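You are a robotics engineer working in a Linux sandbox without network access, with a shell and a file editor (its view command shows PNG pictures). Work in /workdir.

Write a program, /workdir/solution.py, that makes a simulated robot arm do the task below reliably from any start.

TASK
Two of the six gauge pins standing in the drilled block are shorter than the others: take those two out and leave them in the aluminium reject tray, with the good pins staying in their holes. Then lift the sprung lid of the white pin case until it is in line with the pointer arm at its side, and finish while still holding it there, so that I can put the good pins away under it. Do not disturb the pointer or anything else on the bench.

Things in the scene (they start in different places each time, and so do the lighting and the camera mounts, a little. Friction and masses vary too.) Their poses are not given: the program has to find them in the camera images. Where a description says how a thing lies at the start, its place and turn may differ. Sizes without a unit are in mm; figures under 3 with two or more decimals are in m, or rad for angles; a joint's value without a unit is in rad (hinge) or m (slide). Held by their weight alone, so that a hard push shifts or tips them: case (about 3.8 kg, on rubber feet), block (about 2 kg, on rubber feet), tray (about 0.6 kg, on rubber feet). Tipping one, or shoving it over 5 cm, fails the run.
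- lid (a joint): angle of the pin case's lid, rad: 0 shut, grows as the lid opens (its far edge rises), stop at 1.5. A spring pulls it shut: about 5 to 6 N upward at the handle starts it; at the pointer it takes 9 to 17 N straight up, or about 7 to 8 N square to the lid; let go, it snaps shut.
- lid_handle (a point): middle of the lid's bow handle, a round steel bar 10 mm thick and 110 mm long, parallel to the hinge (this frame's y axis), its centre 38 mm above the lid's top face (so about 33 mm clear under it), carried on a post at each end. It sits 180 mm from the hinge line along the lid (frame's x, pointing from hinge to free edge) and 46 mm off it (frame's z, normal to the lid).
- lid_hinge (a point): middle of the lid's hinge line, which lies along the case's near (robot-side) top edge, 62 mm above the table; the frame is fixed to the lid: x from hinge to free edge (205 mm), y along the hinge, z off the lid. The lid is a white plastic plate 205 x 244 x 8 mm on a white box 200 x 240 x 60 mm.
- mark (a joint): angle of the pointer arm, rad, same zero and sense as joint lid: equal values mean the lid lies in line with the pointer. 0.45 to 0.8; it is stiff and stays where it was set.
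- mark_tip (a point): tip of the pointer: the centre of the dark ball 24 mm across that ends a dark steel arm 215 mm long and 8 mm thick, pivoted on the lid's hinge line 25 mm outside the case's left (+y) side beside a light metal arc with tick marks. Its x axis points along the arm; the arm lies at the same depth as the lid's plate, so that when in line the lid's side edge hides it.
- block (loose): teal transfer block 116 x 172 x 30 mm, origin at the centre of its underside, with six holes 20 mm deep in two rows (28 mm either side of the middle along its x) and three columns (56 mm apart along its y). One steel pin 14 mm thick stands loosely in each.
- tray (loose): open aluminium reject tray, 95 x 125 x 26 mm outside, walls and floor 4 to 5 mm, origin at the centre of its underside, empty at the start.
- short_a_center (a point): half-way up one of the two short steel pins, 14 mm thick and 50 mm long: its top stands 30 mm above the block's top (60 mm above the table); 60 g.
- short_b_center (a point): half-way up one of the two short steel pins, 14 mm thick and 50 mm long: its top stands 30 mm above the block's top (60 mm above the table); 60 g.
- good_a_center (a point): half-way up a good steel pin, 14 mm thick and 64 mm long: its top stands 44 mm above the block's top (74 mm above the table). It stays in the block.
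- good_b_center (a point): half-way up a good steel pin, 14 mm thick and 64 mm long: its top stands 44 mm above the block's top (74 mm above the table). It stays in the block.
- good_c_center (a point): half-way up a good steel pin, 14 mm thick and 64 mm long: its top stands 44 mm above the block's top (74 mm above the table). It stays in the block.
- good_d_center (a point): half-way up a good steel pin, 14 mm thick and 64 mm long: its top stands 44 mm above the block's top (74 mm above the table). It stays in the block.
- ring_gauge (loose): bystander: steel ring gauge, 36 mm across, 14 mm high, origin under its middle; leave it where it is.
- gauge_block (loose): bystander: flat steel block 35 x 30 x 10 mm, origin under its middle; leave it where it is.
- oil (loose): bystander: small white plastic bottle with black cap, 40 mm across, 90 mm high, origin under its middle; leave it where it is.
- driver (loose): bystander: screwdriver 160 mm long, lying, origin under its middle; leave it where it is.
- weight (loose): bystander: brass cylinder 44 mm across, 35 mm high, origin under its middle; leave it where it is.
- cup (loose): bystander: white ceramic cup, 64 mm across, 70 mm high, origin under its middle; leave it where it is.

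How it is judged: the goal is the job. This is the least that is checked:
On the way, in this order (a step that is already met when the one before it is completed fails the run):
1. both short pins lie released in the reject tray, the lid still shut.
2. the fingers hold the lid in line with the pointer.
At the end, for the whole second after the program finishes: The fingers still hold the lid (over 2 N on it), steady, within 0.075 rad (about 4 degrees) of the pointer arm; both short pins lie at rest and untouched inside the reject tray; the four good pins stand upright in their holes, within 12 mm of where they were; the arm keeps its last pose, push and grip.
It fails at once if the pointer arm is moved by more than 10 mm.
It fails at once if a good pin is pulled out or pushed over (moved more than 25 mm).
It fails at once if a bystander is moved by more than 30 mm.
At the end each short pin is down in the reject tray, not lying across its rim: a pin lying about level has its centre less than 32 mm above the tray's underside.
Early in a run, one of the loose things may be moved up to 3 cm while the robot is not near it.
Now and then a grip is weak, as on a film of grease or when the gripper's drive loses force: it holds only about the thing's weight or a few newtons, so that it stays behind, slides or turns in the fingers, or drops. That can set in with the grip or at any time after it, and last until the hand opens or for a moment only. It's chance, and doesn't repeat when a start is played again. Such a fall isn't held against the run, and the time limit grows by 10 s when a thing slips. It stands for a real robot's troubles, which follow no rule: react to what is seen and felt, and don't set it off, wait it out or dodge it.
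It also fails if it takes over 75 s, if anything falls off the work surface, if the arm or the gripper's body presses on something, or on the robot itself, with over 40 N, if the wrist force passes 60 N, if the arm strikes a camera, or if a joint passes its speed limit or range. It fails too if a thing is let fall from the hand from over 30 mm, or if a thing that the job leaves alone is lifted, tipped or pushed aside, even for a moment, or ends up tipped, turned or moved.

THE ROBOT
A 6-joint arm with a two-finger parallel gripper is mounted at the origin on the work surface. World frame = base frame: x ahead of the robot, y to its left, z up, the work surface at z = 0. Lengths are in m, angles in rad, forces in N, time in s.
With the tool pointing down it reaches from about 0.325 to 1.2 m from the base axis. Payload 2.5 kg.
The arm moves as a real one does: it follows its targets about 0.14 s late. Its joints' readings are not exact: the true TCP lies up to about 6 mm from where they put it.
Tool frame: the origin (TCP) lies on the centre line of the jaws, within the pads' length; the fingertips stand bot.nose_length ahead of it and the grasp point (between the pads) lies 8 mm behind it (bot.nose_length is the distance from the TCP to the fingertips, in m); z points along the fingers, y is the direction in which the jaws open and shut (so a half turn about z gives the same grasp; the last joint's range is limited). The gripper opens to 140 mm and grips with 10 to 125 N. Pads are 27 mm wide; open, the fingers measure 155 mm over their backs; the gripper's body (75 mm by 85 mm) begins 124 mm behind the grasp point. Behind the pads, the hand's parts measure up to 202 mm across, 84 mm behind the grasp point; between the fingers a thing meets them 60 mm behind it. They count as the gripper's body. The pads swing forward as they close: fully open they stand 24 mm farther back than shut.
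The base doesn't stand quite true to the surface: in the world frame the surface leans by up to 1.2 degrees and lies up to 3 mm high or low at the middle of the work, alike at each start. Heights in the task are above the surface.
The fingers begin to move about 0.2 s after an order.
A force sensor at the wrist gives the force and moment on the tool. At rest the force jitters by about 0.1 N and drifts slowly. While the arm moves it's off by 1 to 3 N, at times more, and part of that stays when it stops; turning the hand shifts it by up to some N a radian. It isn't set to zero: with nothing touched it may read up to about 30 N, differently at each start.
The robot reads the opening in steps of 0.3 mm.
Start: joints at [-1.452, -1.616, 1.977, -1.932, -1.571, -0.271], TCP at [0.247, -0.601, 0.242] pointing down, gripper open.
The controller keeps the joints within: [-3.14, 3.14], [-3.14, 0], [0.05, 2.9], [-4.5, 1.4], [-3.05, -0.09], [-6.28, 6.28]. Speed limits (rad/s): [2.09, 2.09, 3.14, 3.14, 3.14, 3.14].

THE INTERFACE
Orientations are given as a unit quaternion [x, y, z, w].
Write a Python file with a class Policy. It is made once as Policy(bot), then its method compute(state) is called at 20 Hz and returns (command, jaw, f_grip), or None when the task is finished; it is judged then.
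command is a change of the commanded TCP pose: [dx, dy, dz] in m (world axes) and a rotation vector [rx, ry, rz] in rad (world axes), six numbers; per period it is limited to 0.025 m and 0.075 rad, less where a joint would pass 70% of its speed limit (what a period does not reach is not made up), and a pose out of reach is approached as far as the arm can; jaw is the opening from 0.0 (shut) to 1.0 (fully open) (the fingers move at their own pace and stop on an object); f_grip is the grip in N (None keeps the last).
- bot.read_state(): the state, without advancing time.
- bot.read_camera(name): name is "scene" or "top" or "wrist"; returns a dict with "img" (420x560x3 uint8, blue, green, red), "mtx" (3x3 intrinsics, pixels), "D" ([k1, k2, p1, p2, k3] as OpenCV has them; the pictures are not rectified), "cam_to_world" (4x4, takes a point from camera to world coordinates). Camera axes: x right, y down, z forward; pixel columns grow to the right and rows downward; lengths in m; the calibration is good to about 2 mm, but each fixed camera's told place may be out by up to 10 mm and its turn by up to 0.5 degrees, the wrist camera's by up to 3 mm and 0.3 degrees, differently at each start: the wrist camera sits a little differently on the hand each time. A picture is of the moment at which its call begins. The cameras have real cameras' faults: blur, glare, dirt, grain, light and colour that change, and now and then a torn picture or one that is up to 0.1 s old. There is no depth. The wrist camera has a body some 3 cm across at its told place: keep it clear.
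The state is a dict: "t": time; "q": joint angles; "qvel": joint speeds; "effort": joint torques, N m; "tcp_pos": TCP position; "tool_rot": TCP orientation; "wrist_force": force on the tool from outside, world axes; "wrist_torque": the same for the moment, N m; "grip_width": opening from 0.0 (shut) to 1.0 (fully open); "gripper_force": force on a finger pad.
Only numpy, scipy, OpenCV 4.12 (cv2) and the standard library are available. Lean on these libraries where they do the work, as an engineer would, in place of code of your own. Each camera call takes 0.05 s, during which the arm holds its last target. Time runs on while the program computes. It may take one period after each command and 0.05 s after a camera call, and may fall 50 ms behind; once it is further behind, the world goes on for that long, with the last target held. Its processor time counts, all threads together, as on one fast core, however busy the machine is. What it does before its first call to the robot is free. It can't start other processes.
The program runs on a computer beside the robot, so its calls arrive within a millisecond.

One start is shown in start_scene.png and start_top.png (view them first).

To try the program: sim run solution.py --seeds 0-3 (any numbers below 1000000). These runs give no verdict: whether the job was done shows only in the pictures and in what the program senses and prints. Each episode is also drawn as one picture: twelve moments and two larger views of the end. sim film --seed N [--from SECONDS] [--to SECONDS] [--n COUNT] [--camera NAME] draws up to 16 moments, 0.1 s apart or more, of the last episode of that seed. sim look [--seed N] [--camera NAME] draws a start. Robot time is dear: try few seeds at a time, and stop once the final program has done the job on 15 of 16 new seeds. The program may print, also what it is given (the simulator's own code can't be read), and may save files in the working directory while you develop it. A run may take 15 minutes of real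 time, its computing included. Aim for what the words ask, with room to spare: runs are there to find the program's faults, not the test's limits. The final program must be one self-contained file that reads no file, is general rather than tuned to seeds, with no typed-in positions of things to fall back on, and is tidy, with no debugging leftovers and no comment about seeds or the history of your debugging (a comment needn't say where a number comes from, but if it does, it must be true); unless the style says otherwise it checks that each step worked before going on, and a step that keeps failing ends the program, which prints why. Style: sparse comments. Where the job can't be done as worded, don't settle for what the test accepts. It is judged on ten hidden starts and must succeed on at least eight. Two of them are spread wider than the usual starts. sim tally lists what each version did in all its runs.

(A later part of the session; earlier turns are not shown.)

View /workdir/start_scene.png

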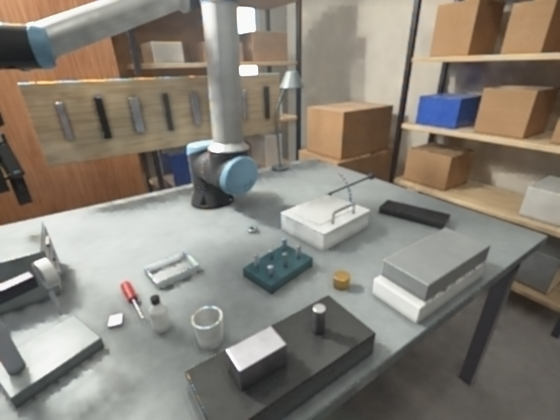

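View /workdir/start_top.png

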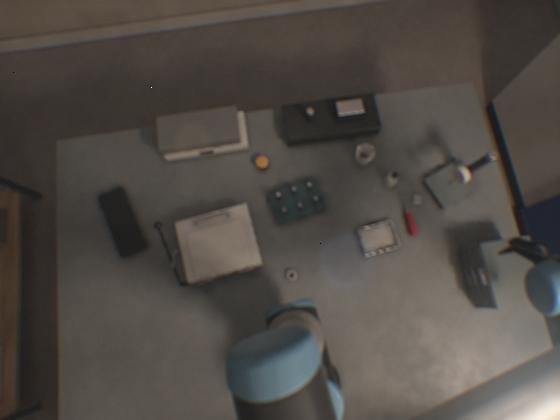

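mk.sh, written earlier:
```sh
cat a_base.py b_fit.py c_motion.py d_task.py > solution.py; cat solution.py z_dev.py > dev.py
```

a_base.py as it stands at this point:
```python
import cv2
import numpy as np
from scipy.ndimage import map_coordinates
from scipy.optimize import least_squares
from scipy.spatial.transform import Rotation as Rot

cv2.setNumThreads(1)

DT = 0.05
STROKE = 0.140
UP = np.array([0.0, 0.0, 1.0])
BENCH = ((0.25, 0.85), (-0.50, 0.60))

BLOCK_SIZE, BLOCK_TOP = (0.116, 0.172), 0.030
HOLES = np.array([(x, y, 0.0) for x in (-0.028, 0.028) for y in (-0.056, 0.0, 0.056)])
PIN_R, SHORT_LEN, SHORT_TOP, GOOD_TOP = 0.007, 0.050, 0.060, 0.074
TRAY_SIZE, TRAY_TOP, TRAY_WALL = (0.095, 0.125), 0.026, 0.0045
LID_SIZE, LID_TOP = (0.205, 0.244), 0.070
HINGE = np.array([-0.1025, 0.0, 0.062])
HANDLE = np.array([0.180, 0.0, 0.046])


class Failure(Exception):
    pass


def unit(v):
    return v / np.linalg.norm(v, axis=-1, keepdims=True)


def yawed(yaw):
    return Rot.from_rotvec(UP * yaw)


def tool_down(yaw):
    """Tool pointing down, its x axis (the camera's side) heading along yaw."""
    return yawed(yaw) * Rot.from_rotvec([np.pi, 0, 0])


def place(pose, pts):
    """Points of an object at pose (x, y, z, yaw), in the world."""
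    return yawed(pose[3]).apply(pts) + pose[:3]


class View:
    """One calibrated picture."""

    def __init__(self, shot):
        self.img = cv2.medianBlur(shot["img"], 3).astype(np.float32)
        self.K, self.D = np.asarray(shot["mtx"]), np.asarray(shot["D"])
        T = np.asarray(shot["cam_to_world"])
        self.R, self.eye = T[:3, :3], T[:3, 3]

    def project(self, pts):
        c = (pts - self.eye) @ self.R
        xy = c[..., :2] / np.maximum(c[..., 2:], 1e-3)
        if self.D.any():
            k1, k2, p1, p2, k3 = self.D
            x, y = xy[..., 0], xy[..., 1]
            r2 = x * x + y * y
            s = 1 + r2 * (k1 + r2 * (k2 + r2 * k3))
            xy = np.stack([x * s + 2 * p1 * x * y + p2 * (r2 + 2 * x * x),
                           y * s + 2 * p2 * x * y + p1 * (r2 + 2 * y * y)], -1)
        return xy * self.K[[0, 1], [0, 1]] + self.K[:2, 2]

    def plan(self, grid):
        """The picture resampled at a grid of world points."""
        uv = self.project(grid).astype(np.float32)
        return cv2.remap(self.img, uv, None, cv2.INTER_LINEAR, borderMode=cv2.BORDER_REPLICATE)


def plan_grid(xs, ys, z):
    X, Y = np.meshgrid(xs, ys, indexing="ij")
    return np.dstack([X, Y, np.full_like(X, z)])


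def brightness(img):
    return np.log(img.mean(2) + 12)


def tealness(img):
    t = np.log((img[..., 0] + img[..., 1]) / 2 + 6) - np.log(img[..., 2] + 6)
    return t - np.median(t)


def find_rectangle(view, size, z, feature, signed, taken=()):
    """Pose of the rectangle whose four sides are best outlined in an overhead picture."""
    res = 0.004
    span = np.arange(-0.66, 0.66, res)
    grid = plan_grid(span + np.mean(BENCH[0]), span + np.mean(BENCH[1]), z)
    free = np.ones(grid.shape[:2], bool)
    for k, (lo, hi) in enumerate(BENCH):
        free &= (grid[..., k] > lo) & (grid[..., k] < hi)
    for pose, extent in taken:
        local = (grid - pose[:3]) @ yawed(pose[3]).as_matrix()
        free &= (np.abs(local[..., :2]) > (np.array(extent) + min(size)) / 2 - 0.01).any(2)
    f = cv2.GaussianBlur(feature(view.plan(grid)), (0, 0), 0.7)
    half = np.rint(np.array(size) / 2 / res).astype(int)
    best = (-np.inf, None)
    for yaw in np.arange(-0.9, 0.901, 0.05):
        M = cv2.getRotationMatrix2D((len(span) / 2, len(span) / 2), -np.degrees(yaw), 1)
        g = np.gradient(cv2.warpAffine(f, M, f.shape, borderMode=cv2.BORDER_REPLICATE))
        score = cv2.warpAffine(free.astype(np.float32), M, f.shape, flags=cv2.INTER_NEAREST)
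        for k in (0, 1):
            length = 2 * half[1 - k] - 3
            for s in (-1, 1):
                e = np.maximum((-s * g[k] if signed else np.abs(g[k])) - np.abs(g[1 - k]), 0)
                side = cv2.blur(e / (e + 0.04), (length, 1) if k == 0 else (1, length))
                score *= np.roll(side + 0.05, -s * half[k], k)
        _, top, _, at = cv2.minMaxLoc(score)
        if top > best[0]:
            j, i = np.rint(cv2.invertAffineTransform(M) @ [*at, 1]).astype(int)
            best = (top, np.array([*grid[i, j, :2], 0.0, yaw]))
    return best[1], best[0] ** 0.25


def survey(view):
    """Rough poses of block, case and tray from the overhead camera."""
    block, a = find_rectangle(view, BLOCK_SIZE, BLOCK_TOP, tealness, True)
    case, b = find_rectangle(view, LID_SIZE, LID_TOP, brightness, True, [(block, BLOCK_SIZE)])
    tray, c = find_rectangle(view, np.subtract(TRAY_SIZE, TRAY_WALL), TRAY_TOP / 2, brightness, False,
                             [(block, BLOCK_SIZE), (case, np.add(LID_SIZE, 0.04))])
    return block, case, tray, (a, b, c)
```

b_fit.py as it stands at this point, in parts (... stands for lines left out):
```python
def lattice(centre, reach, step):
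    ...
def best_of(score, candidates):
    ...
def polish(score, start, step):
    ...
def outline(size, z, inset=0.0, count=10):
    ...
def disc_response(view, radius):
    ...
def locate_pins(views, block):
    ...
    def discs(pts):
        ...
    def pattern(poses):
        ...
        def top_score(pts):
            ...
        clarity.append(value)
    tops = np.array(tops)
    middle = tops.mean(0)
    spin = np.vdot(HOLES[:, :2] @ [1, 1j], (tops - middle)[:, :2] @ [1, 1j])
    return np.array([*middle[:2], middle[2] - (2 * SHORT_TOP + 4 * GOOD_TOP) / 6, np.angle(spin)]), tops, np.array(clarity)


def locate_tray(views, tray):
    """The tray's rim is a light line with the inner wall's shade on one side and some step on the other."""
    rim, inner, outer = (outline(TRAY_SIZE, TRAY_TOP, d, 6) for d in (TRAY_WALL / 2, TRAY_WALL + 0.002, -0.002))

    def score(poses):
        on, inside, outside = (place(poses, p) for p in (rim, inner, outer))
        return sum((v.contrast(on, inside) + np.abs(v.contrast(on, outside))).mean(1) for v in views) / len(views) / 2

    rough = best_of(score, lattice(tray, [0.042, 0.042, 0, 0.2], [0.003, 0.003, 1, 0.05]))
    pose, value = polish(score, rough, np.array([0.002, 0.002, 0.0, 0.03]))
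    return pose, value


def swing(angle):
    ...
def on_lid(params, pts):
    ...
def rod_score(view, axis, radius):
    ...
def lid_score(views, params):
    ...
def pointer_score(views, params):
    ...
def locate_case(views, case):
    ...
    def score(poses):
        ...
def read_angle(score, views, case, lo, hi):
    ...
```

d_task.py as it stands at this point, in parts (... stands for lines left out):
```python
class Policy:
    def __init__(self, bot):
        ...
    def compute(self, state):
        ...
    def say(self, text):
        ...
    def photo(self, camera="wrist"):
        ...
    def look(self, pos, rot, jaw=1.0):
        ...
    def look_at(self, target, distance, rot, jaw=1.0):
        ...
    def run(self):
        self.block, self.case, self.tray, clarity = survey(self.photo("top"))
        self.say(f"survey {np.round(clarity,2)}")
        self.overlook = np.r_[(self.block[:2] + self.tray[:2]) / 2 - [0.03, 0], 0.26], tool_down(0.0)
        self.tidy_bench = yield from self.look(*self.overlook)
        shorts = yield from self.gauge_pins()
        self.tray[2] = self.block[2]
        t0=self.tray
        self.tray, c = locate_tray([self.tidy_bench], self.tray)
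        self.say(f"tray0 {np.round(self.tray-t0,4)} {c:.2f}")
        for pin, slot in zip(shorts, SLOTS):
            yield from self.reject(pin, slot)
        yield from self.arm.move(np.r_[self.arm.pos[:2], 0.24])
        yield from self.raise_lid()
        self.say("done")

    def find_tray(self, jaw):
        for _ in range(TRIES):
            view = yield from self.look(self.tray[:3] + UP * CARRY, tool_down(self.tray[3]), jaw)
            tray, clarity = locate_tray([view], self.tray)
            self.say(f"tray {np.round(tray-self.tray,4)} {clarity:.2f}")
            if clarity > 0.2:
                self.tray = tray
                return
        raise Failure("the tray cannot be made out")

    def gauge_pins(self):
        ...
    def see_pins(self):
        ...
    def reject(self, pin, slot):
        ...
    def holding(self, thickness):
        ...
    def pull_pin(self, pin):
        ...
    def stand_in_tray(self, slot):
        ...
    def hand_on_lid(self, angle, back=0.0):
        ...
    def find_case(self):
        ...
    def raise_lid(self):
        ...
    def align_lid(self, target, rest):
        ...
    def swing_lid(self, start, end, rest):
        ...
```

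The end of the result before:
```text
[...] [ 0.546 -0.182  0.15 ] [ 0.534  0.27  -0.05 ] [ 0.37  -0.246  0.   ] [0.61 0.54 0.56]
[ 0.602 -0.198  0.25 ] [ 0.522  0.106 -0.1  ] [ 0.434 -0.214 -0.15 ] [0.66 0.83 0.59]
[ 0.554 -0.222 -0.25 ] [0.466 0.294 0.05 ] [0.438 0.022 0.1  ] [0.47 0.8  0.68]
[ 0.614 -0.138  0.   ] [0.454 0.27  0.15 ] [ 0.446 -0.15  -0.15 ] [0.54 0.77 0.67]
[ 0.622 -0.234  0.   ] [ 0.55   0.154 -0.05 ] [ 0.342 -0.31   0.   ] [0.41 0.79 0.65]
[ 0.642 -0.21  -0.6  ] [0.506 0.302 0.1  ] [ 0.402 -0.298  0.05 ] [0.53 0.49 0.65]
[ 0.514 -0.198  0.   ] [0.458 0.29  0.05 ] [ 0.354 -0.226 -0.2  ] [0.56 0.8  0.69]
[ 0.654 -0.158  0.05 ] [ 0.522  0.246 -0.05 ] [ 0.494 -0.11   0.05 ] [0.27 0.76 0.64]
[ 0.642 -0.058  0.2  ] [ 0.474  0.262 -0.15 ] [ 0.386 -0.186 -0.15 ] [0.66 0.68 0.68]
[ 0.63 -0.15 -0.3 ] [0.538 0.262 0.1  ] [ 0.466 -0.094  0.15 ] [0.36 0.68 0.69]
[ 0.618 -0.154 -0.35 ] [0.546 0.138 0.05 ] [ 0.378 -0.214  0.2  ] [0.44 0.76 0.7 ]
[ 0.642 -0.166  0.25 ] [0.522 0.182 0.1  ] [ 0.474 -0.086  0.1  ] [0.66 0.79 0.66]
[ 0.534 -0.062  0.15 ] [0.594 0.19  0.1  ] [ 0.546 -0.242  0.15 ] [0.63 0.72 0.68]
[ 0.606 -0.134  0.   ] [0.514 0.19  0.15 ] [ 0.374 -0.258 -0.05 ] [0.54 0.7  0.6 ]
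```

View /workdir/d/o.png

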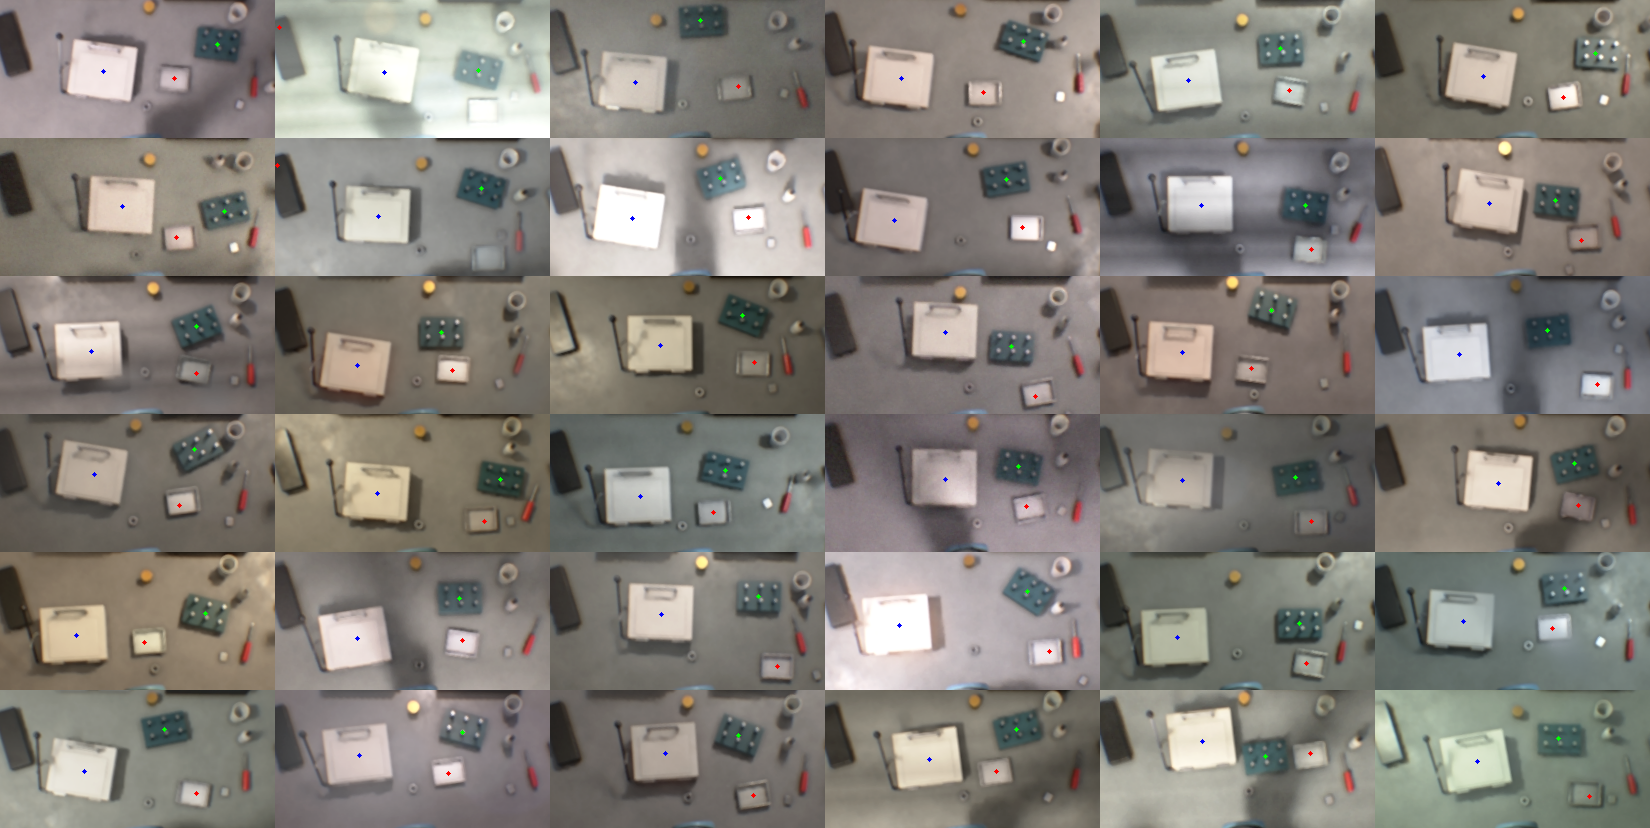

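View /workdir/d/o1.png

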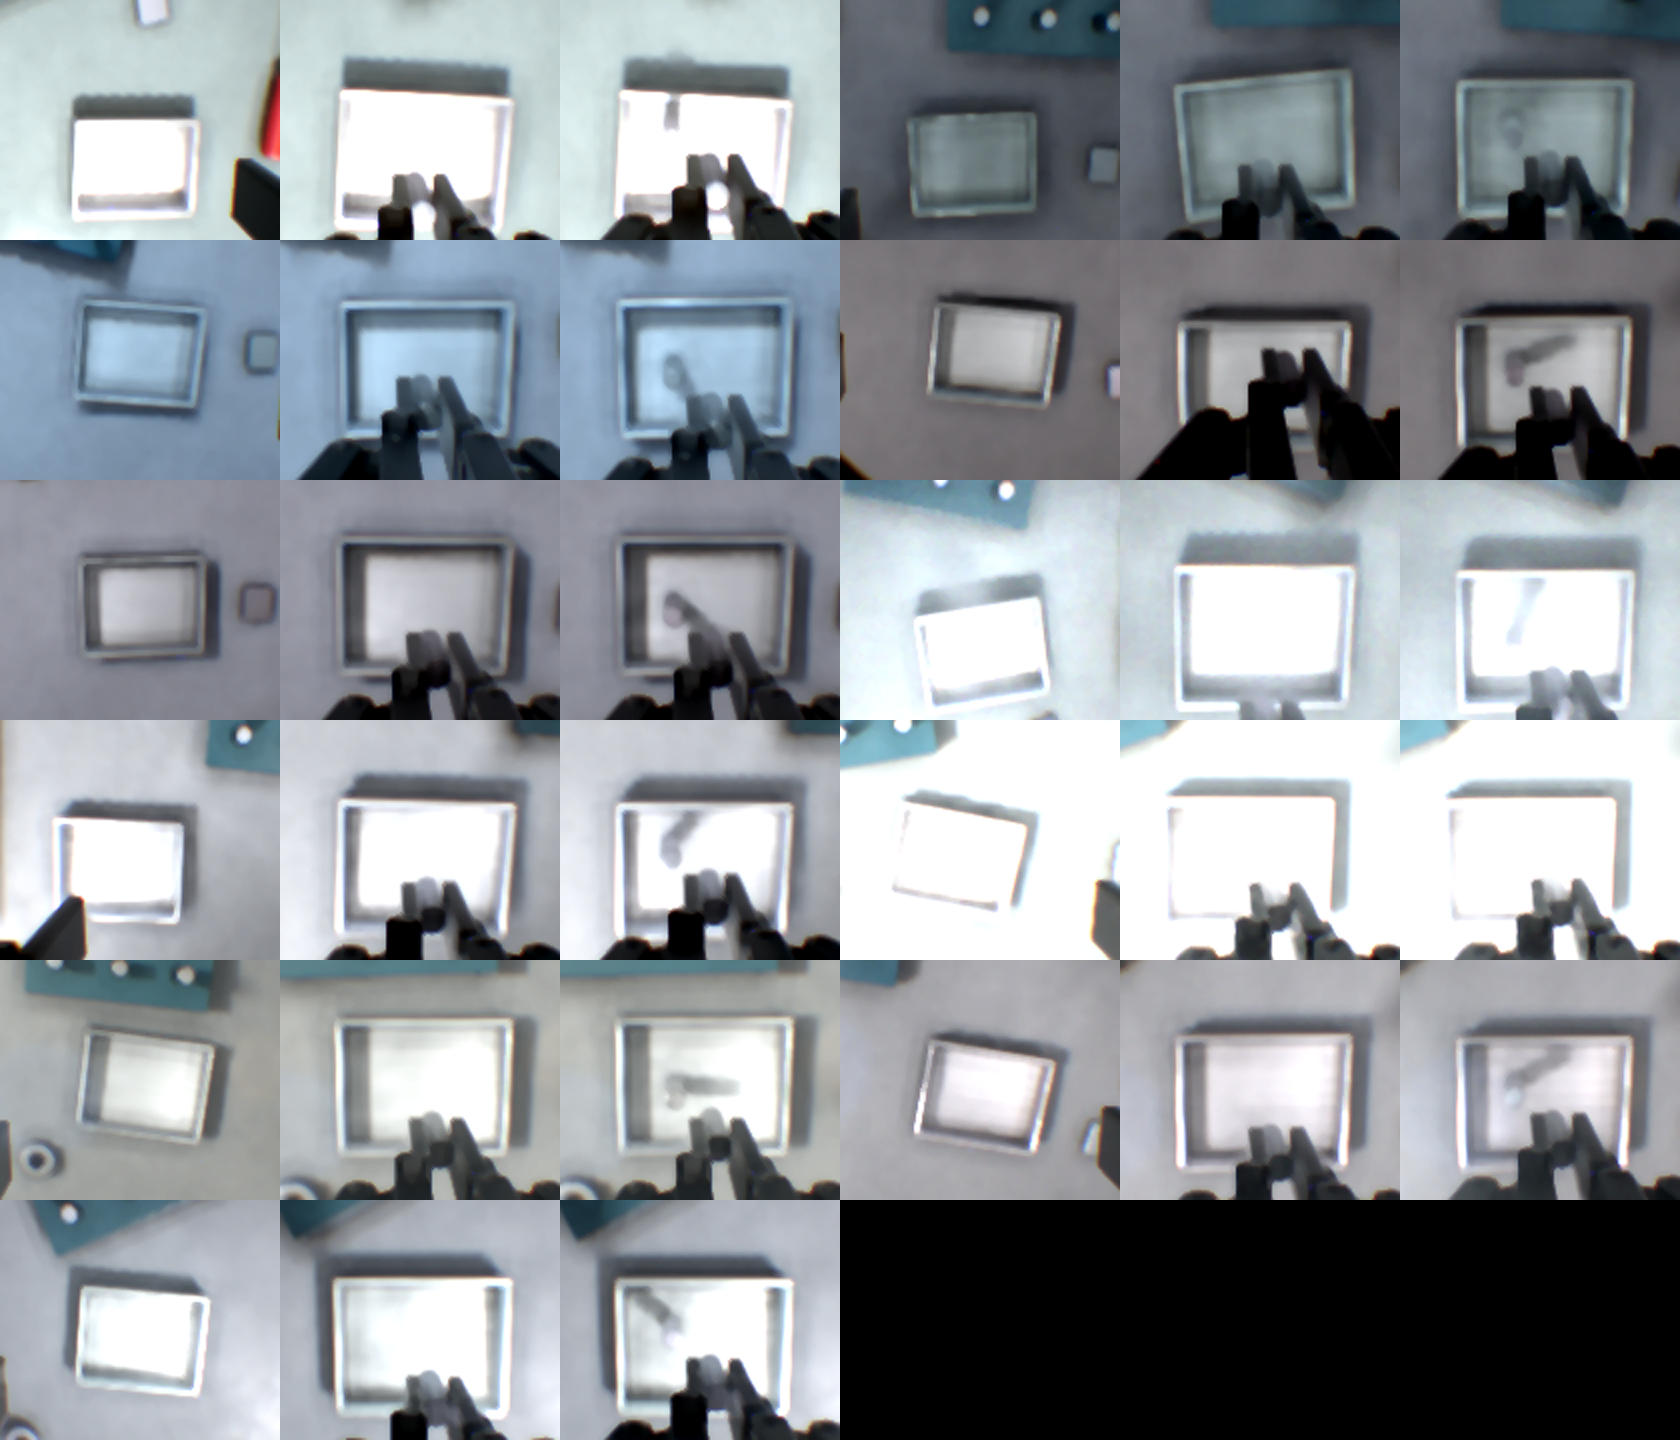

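```bash
cd /workdir; python3 - <<'E'
s=open('a_base.py').read()
a=s.index('def find_rectangle')
s=s[:a]+'''def find_rectangle(grid, feature, prior, size, signed):
    """Pose of the rectangle whose four sides are best outlined in a plan view, and how well they are."""
    half = np.rint(np.array(size) / 2 / PLAN_RES).astype(int)
    feature, prior, shape = cv2.GaussianBlur(feature, (0, 0), 0.7), prior.astype(np.float32), feature.shape
    best = (-np.inf, None)
    for yaw in np.arange(-0.9, 0.901, 0.05):
        M = cv2.getRotationMatrix2D((shape[0] / 2, shape[1] / 2), -np.degrees(yaw), 1)
        g = np.gradient(cv2.warpAffine(feature, M, shape, borderMode=cv2.BORDER_REPLICATE))
        score = cv2.warpAffine(prior, M, shape, flags=cv2.INTER_NEAREST)
        for k in (0, 1):
            length = 2 * half[1 - k] - 3
            for s in (-1, 1):
                e = np.maximum((-s * g[k] if signed else np.abs(g[k])) - np.abs(g[1 - k]), 0)
                side = cv2.blur(e / (e + 0.04), (length, 1) if k == 0 else (1, length))
                score *= np.roll(side + 0.05, -s * half[k], k)
        _, top, _, at = cv2.minMaxLoc(score)
        if top > best[0]:
            j, i = np.rint(cv2.invertAffineTransform(M) @ [*at, 1]).astype(int)
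            best = (top, np.array([*grid[i, j, :2], 0.0, yaw, 0.0]))
    return best[1], best[0] ** 0.25


def survey(view):
    """Rough poses of block, case and tray from the overhead camera, and how clearly each was seen."""
    span = np.arange(-0.66, 0.66, PLAN_RES)
    grid = plan_grid(span + np.mean(BENCH[0]), span + np.mean(BENCH[1]), 0.0)
    free = np.all([(grid[..., k] > lo) & (grid[..., k] < hi) for k, (lo, hi) in enumerate(BENCH)], 0)

    def plan(layer, z):
        return view.sample(layer, grid + UP * z)

    teal, grey = plan(tealness(view.img), BLOCK_TOP), plan(view.grey, BLOCK_TOP)
    tint = cv2.blur(teal, (25, 25)) * free
    block, a = find_rectangle(grid, teal - grey, np.maximum(tint / tint.max(), 0) ** 2, BLOCK_SIZE, True)
    free &= ~covers(block, np.add(BLOCK_SIZE, 0.07), grid)
    case, b = find_rectangle(grid, plan(view.grey, LID_TOP), free, LID_SIZE, True)
    # Pins are carried low, so the tray has to be on the block's side of the case.
    free &= ~covers(case, np.add(LID_SIZE, 0.09), grid) & ((grid[..., 1] - case[1]) * (block[1] - case[1]) > 0)
    grey = plan(view.grey, TRAY_TOP / 2)
    light = np.clip(1.3 + 3 * (cv2.blur(grey, (13, 17)) - cv2.blur(grey, (45, 53))), 0, 1)
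    tray, c = find_rectangle(grid, grey, free * light, np.subtract(TRAY_SIZE, TRAY_WALL), False)
    return block, case, tray, (a, b, c)
'''
s=s.replace("MAX_LEAN =","PLAN_RES = 0.004\nMAX_LEAN =")
s=s.replace('''class View:''','''def covers(pose, size, pts):
    """Which world points lie over the rectangle of that size centred on pose."""
    local = (pts - pose[:3]) @ attitude(pose).as_matrix()
    return (np.abs(local[..., :2]) < np.divide(size, 2)).all(-1)


class View:''')
open('a_base.py','w').write(s)
s=open('b_fit.py').read()
a=s.index('def locate_tray'); b=s.index('def swing')
s=s[:a]+'''def locate_tray(view, tray, reach):
    """The tray's rim is a line lighter than the bench outside it and than the wall inside it."""
    rim, inner, outer = (outline(TRAY_SIZE, TRAY_TOP, d, 6) for d in (TRAY_WALL / 2, TRAY_WALL + 0.002, -0.002))

    def score(poses):
        on = place(poses, rim)
        sides = sum(view.contrast(on, place(poses, off)) for off in (inner, outer)).reshape(-1, 4, 6).mean(2)
        return np.sqrt(np.maximum(sides / 2 + 0.05, 0)).mean(1) ** 2

    rough = search(score, tray, (0, reach, 0.003), (1, reach, 0.003), (3, 0.2, 0.05))
    return polish(score, rough, [0.002, 0.002, 0, 0.03, 0])


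'''+s[b:]
open('b_fit.py','w').write(s)
E
python3 - <<'E'
exec(open('t3.py').read())
ims=[]
g=plan_grid(np.arange(.8,.25,-.004),np.arange(.6,-.5,-.004),.02)
for f in sorted(glob.glob('d/q*.pkl'))+sorted(glob.glob('d/p*.pkl')):
    d=pickle.load(open(f,'rb')); v=View(d['top'] if 'q' in f[2] else [d['top']])
    b,c,t,q=survey(v)
    im=v.sample(v.img,g).astype('uint8')
    for p,sz,col in((b,BLOCK_SIZE,(0,255,0)),(c,LID_SIZE,(255,0,0)),(t,TRAY_SIZE,(0,0,255))):
        for P in place(p,outline(sz,0,0,3)): cv2.circle(im,(int((.6-P[1])/.004),int((.8-P[0])/.004)),1,col,-1)
    ims.append(im); print(np.round(q,2),end='')
sheet(ims,7)
ims=[];print()
for f in sorted(glob.glob('d/r*.pkl')):
    r=pickle.load(open(f,'rb'))
    for s in r['shots']:
        if s[1]=='wrist' and (s[0]<3 or .011<s[3]<.016):
            v=W(s); t,c=locate_tray(v,r['tray'],.06); u=v.project(t[:3]).astype(int)
            fake=max(locate_tray(v,r['tray']+[dx,dy,0,0,0],.045)[1] for dx,dy in((0,.13),(0,-.13),(.12,0)))
            print(f,round(c,2),round(fake,2),t)
            ims.append(cv2.resize(draw(v,place(t,outline(TRAY_SIZE,TRAY_TOP,.002,4)))[u[1]-60:u[1]+60,u[0]-70:u[0]+70],None,fx=1.5,fy=1.5,interpolation=cv2.INTER_CUBIC))
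sheet(ims,9,'d/o1.png')
E
```

View /workdir/d/o.png

View /workdir/d/o1.png

```text
[0.75 0.78 0.58][0.64 0.61 0.36][0.61 0.58 0.54][0.54 0.76 0.72][0.53 0.77 0.63][0.39 0.81 0.75][0.67 0.76 0.68][0.78 0.69 0.47][0.62 0.62 0.6 ][0.63 0.79 0.73][0.73 0.81 0.53][0.66 0.73 0.59][0.59 0.78 0.53][0.52 0.79 0.74][0.66 0.8  0.62][0.56 0.79 0.66][0.63 0.8  0.64][0.79 0.8  0.69][0.48 0.76 0.69][0.74 0.75 0.66][0.53 0.81 0.71][0.71 0.78 0.56][0.73 0.53 0.54][0.72 0.82 0.6 ][0.57 0.79 0.66][0.64 0.76 0.66][0.56 0.78 0.64][0.57 0.49 0.63][0.51 0.79 0.68][0.45 0.75 0.62][0.78 0.67 0.67][0.55 0.67 0.68][0.69 0.74 0.67][0.73 0.78 0.65][0.58 0.72 0.68][0.57 0.69 0.58][0.69 0.74 0.49][0.61 0.68 0.66][0.7  0.72 0.65][0.53 0.74 0.65][0.63 0.74 0.6 ][0.76 0.82 0.63][0.75 0.8  0.61][0.63 0.8  0.62]
d/r2923_637.pkl 0.39 0.13 [ 0.3887 -0.2427 -0.0068  0.0108  0.    ]
d/r2923_637.pkl 0.24 0.13 [ 0.4052 -0.2521 -0.0068  0.0256  0.    ]
d/r2923_637.pkl 0.23 0.13 [ 0.4056 -0.2528 -0.0068  0.0128  0.    ]
d/r3285_88.pkl 0.44 0.19 [ 0.3969 -0.1588 -0.0092  0.0414  0.    ]
d/r3285_88.pkl 0.43 0.19 [ 0.4197 -0.1687 -0.0092  0.0251  0.    ]
d/r3285_88.pkl 0.39 0.21 [ 0.4194 -0.1693 -0.0092  0.0426  0.    ]
d/r4888_24.pkl 0.56 0.18 [ 0.3839 -0.2231 -0.0074 -0.0746  0.    ]
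d/r4888_24.pkl 0.38 0.21 [ 0.3697 -0.2306 -0.0074 -0.0866  0.    ]
d/r4888_24.pkl 0.42 0.18 [ 0.3696 -0.2309 -0.0074 -0.0658  0.    ]
d/r6746_413.pkl 0.52 0.18 [ 0.4109 -0.1882 -0.0063 -0.0938  0.    ]
d/r6746_413.pkl 0.24 0.13 [ 0.384  -0.1772 -0.0063 -0.1146  0.    ]
d/r6746_413.pkl 0.36 0.19 [ 0.3833 -0.1775 -0.0063 -0.0878  0.    ]
d/r811_209.pkl 0.53 0.17 [ 0.4196 -0.2046 -0.0074  0.0292  0.    ]
d/r811_209.pkl 0.4 0.17 [ 0.4191 -0.2058 -0.0074  0.0239  0.    ]
d/r811_209.pkl 0.41 0.18 [ 0.4194 -0.2057 -0.0074  0.0294  0.    ]
d/r994692_403.pkl 0.34 0.17 [ 0.4619 -0.24   -0.0083  0.162   0.    ]
d/r994692_403.pkl 0.44 0.17 [ 0.4849 -0.2428 -0.0083  0.1534  0.    ]
d/r994692_403.pkl 0.36 0.19 [ 0.4856 -0.2433 -0.0083  0.1595  0.    ]
d/r994852_235.pkl 0.4 0.19 [ 0.4796 -0.0817 -0.0098 -0.0567  0.    ]
d/r994852_235.pkl 0.35 0.17 [ 0.4864 -0.1023 -0.0098 -0.0563  0.    ]
d/r994852_235.pkl 0.33 0.17 [ 0.4866 -0.1026 -0.0098 -0.0589  0.    ]
d/r995087_569.pkl 0.21 0.13 [ 0.4214 -0.1134 -0.0033 -0.1648  0.    ]
d/r995087_569.pkl 0.18 0.14 [ 0.406  -0.129  -0.0033 -0.1702  0.    ]
d/r995087_569.pkl 0.17 0.15 [ 0.406  -0.1294 -0.0033 -0.165   0.    ]
d/r995125_99.pkl 0.46 0.18 [ 0.4758 -0.1171 -0.0057 -0.1301  0.    ]
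d/r995125_99.pkl 0.4 0.16 [ 0.4749 -0.1168 -0.0057 -0.1306  0.    ]
d/r995125_99.pkl 0.38 0.17 [ 0.4753 -0.117  -0.0057 -0.1215  0.    ]
d/r999225_441.pkl 0.49 0.16 [ 0.4057 -0.2157 -0.0046 -0.1669  0.    ]
d/r999225_441.pkl 0.32 0.17 [ 0.395  -0.2154 -0.0046 -0.1484  0.    ]
d/r999225_441.pkl 0.34 0.16 [ 0.4035 -0.2167 -0.0046 -0.1639  0.    ]
d/r999739_556.pkl 0.51 0.17 [ 0.5161 -0.1274 -0.0068 -0.0852  0.    ]
d/r999739_556.pkl 0.4 0.18 [ 0.5153 -0.1265 -0.0068 -0.0902  0.    ]
d/r999739_556.pkl 0.38 0.17 [ 0.5162 -0.1271 -0.0068 -0.0861  0.    ]
```

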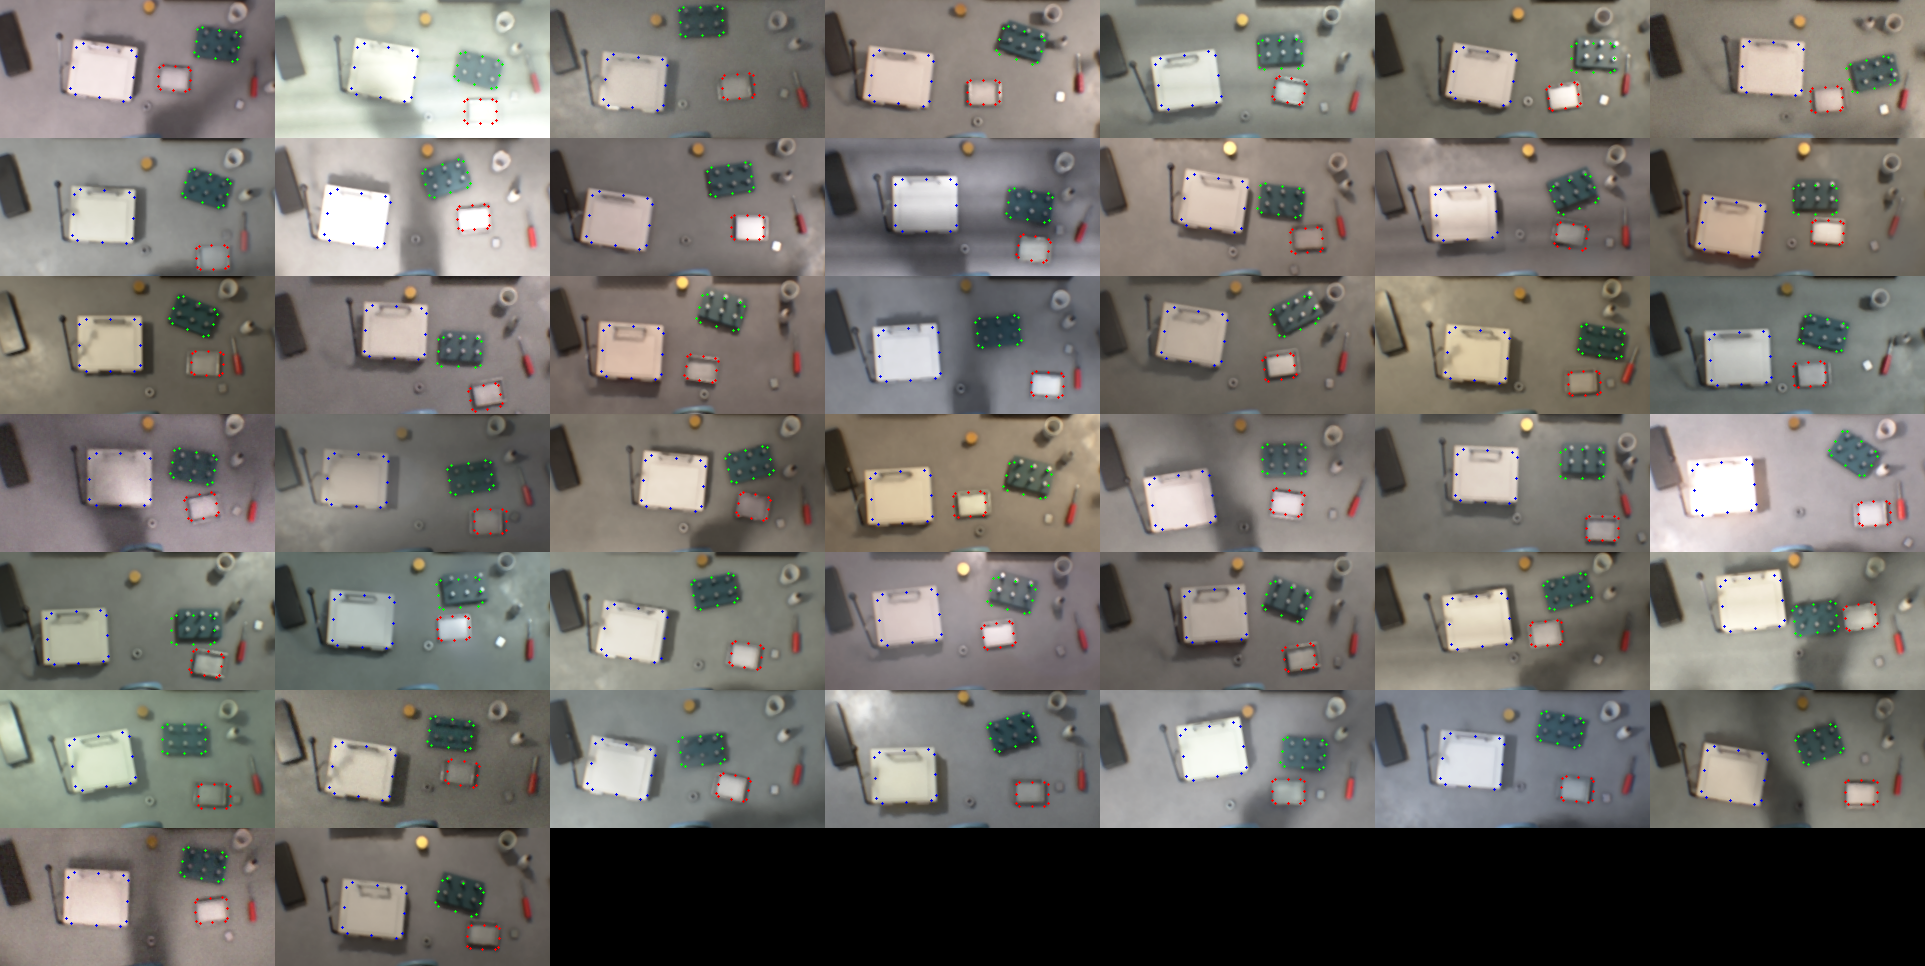

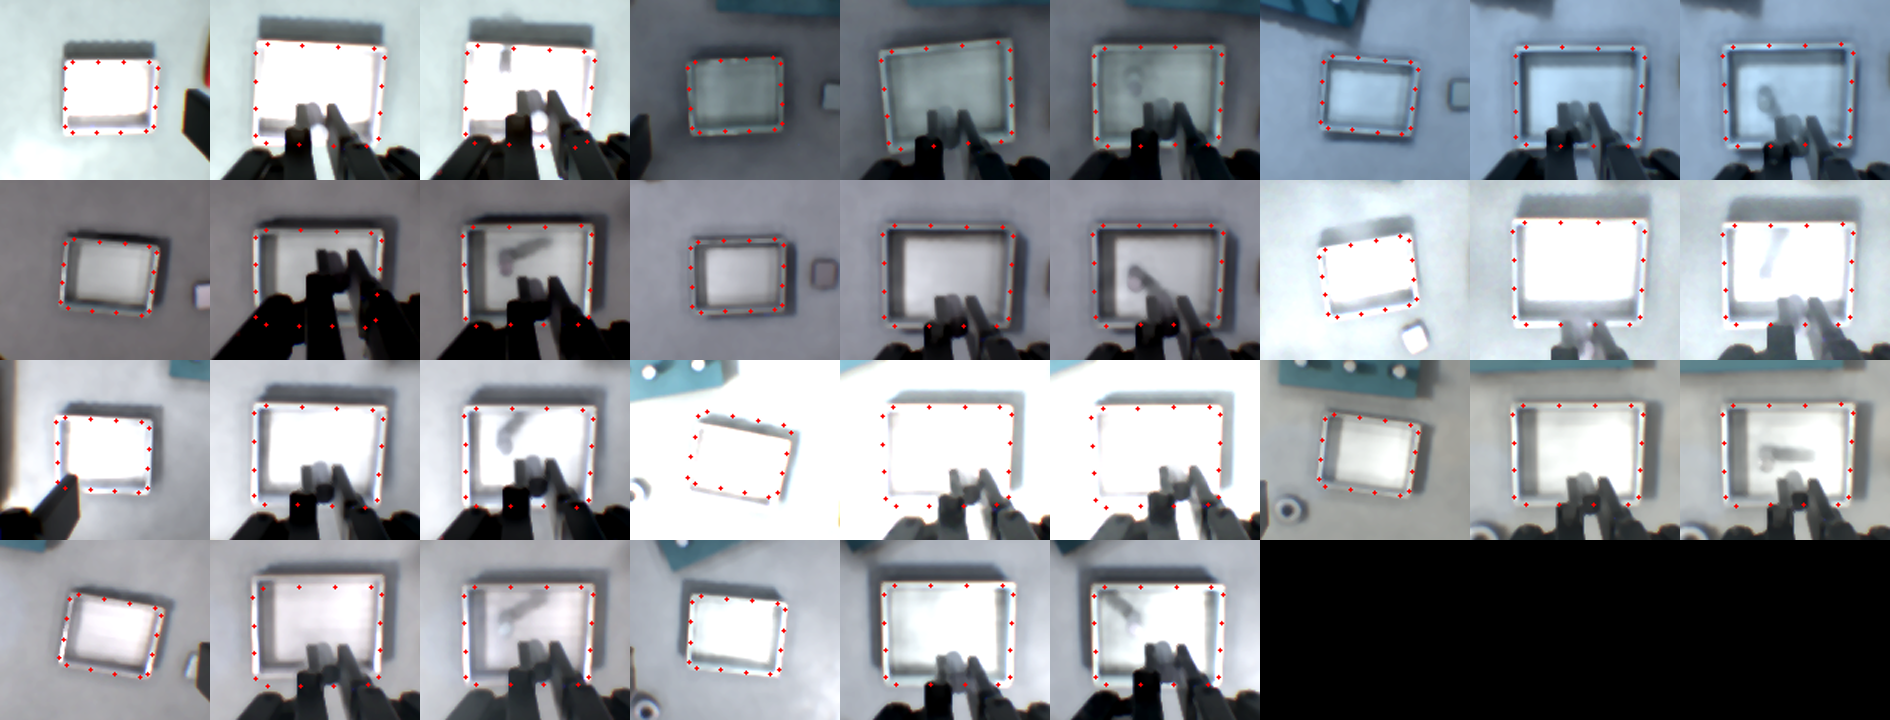

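```bash
cd /workdir; python3 - <<'E'
s=open('d_task.py').read()
s=s.replace("locate_tray([view], self.tray)","locate_tray(view, self.tray, 0.045)").replace("locate_tray([self.tidy_bench], self.tray)","locate_tray(self.tidy_bench, self.tray, 0.054)").replace("clarity > 0.2:","clarity > 0.12:")
open('d_task.py','w').write(s)
E
cat > y_topple.py <<'E'

def topple(s,spot,yaw,tilt):
    a=s.arm
    rot=tool_down(yaw)*Rot.from_rotvec([tilt,0,0])
    tcp=spot+UP*.004-rot.apply(UP)*(SHORT_LEN-PIN_DEPTH+.011)
    yield from a.go(np.r_[tcp[:2],CARRY],rot)
    yield from a.go(tcp+UP*.012)
    yield from a.feel(tcp-UP*.006,.008,3.)
    yield from a.move(a.pos-rot.apply(UP)*.0005)
    a.jaw=.16
    yield from a.wait(.3)
    yield from a.move(a.pos-rot.apply(UP)*.03)
    yield from a.go(np.r_[a.pos[:2],CARRY],tool_down(yaw))
def free_spot(s):
    g=plan_grid(np.arange(.38,.6,.01),np.arange(-.27,.05,.01),s.block[2]).reshape(-1,3)
    ok=~covers(s.block,np.add(BLOCK_SIZE,.11),g)&~covers(s.tray,np.add(TRAY_SIZE,.11),g)&~covers(s.case,np.add(LID_SIZE,.2),g)
    g=g[ok]; return g[np.linalg.norm(g-(s.block[:3]+s.tray[:3])/2-[0,.04,0],axis=1).argmin()]
E
cat > y_data.py <<'E'

_Q=Policy
class Policy(_Q):
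    def run(s):
        s.block, s.case, s.tray, clarity = survey(s.photo("top"))
        ov=np.r_[min(s.block[0],s.tray[0]),(s.block[1]+s.tray[1])/2,.22],tool_down(0)
        yield from s.arm.move(*ov)
        shorts = yield from s.gauge_pins(); s.tray[2]=s.block[2]
        for k,pin in enumerate(shorts):
            v=yield from s.look(*ov); s.tray,_=locate_tray(v,s.tray,.054)
            yield from s.see_pins()
            if not (yield from s.pull_pin(pin)): return
            spot=free_spot(s) if k==0 else place(s.block,[0,.028,.03])
            yield from topple(s,spot,s.block[3]+(.6 if k==0 else 0),.42)
            yield from s.look(*ov)
            for t in(.3,-.3,0): yield from s.look_at(spot,.36-spot[2],tool_down(s.block[3])*Rot.from_rotvec([t,0,0]))
E
sh mk.sh; cat dev.py y_topple.py y_data.py > data.py; mkdir d/r1; mv d/r*.pkl d/r1; sim run data.py --seeds 0,1,6,8 | grep -v 'track\|survey\|drawn'
python3 - <<'E'
exec(open('t3.py').read())
ims=[]
for f in sorted(glob.glob('d/r*.pkl')):
    r=pickle.load(open(f,'rb')); print(f,len(r['shots']))
    if len(r['shots'])==16: ims+=[r['shots'][i][2]['img'][50:320,130:440] for i in (6,7,9,12,13,15)]
sheet(ims,6)
E
```

View /workdir/d/o.png

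```text
seed 0: ran (41.83 s, 0.57 s of it while the program computed)
  peaks (forces smoothed over 0.04 s; joint_speed as a share of its limit): {'wrist_N': 6.55, 'joint_speed': 0.61}
  printed:
      5.5 s  pin heights [72. 61. 62. 71. 74. 76.] mm [0.63 0.67 0.51 0.66 0.73 0.55] [ 0.5488 -0.0007 -0.0029  0.1526  0.    ]
     10.8 s  gripped 0.0127 [-0.4  1.   2. ] [-0.  0.  0.]
     28.4 s  gripped 0.0127 [-0.4  0.8  1.8] [-0.  0.  0.]
    log r995087_393
seed 1: ran (42.02 s, 0.57 s of it while the program computed)
  peaks (forces smoothed over 0.04 s; joint_speed as a share of its limit): {'wrist_N': 7.57, 'joint_speed': 0.49}
  printed:
      5.4 s  pin heights [71. 75. 62. 72. 74. 62.] mm [0.72 0.78 0.76 0.73 0.78 0.76] [ 0.5549 -0.2254 -0.0099 -0.0396  0.    ]
     10.7 s  gripped 0.0127 [-0.3 -2.8 -0.5] [-0.     -0.0002  0.    ]
     28.7 s  gripped 0.0130 [-0.8 -2.9  1.3] [-0.     -0.0011  0.    ]
    log r3285_708
seed 6: ran (41.12 s, 0.47 s of it while the program computed)
  peaks (forces smoothed over 0.04 s; joint_speed as a share of its limit): {'wrist_N': 5.19, 'joint_speed': 0.5}
  printed:
      5.2 s  pin heights [73. 60. 77. 70. 60. 75.] mm [0.64 0.64 0.61 0.69 0.76 0.66] [ 0.6505 -0.2061 -0.0084 -0.1836  0.    ]
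     10.6 s  gripped 0.0127 [-0.3  1.2  1.7] [0. 0. 0.]
     27.8 s  gripped 0.0127 [-0.   1.4  2.1] [0. 0. 0.]
    log r994692_889
seed 8: ran (41.88 s, 0.53 s of it while the program computed)
  peaks (forces smoothed over 0.04 s; joint_speed as a share of its limit): {'wrist_N': 7.32, 'joint_speed': 0.49}
  printed:
      5.6 s  pin heights [58. 73. 76. 72. 75. 62.] mm [0.75 0.77 0.63 0.73 0.8  0.76] [ 0.6801 -0.1067 -0.0072  0.3827  0.    ]
     10.9 s  gripped 0.0127 [-0.7  1.   1.7] [-0.  0.  0.]
     28.5 s  gripped 0.0127 [-0.5  0.5  1.5] [-0.  0.  0.]
    log r999739_166
4 run
d/r3285_708.pkl 16
d/r994692_889.pkl 16
d/r995087_393.pkl 16
d/r999739_166.pkl 16
```

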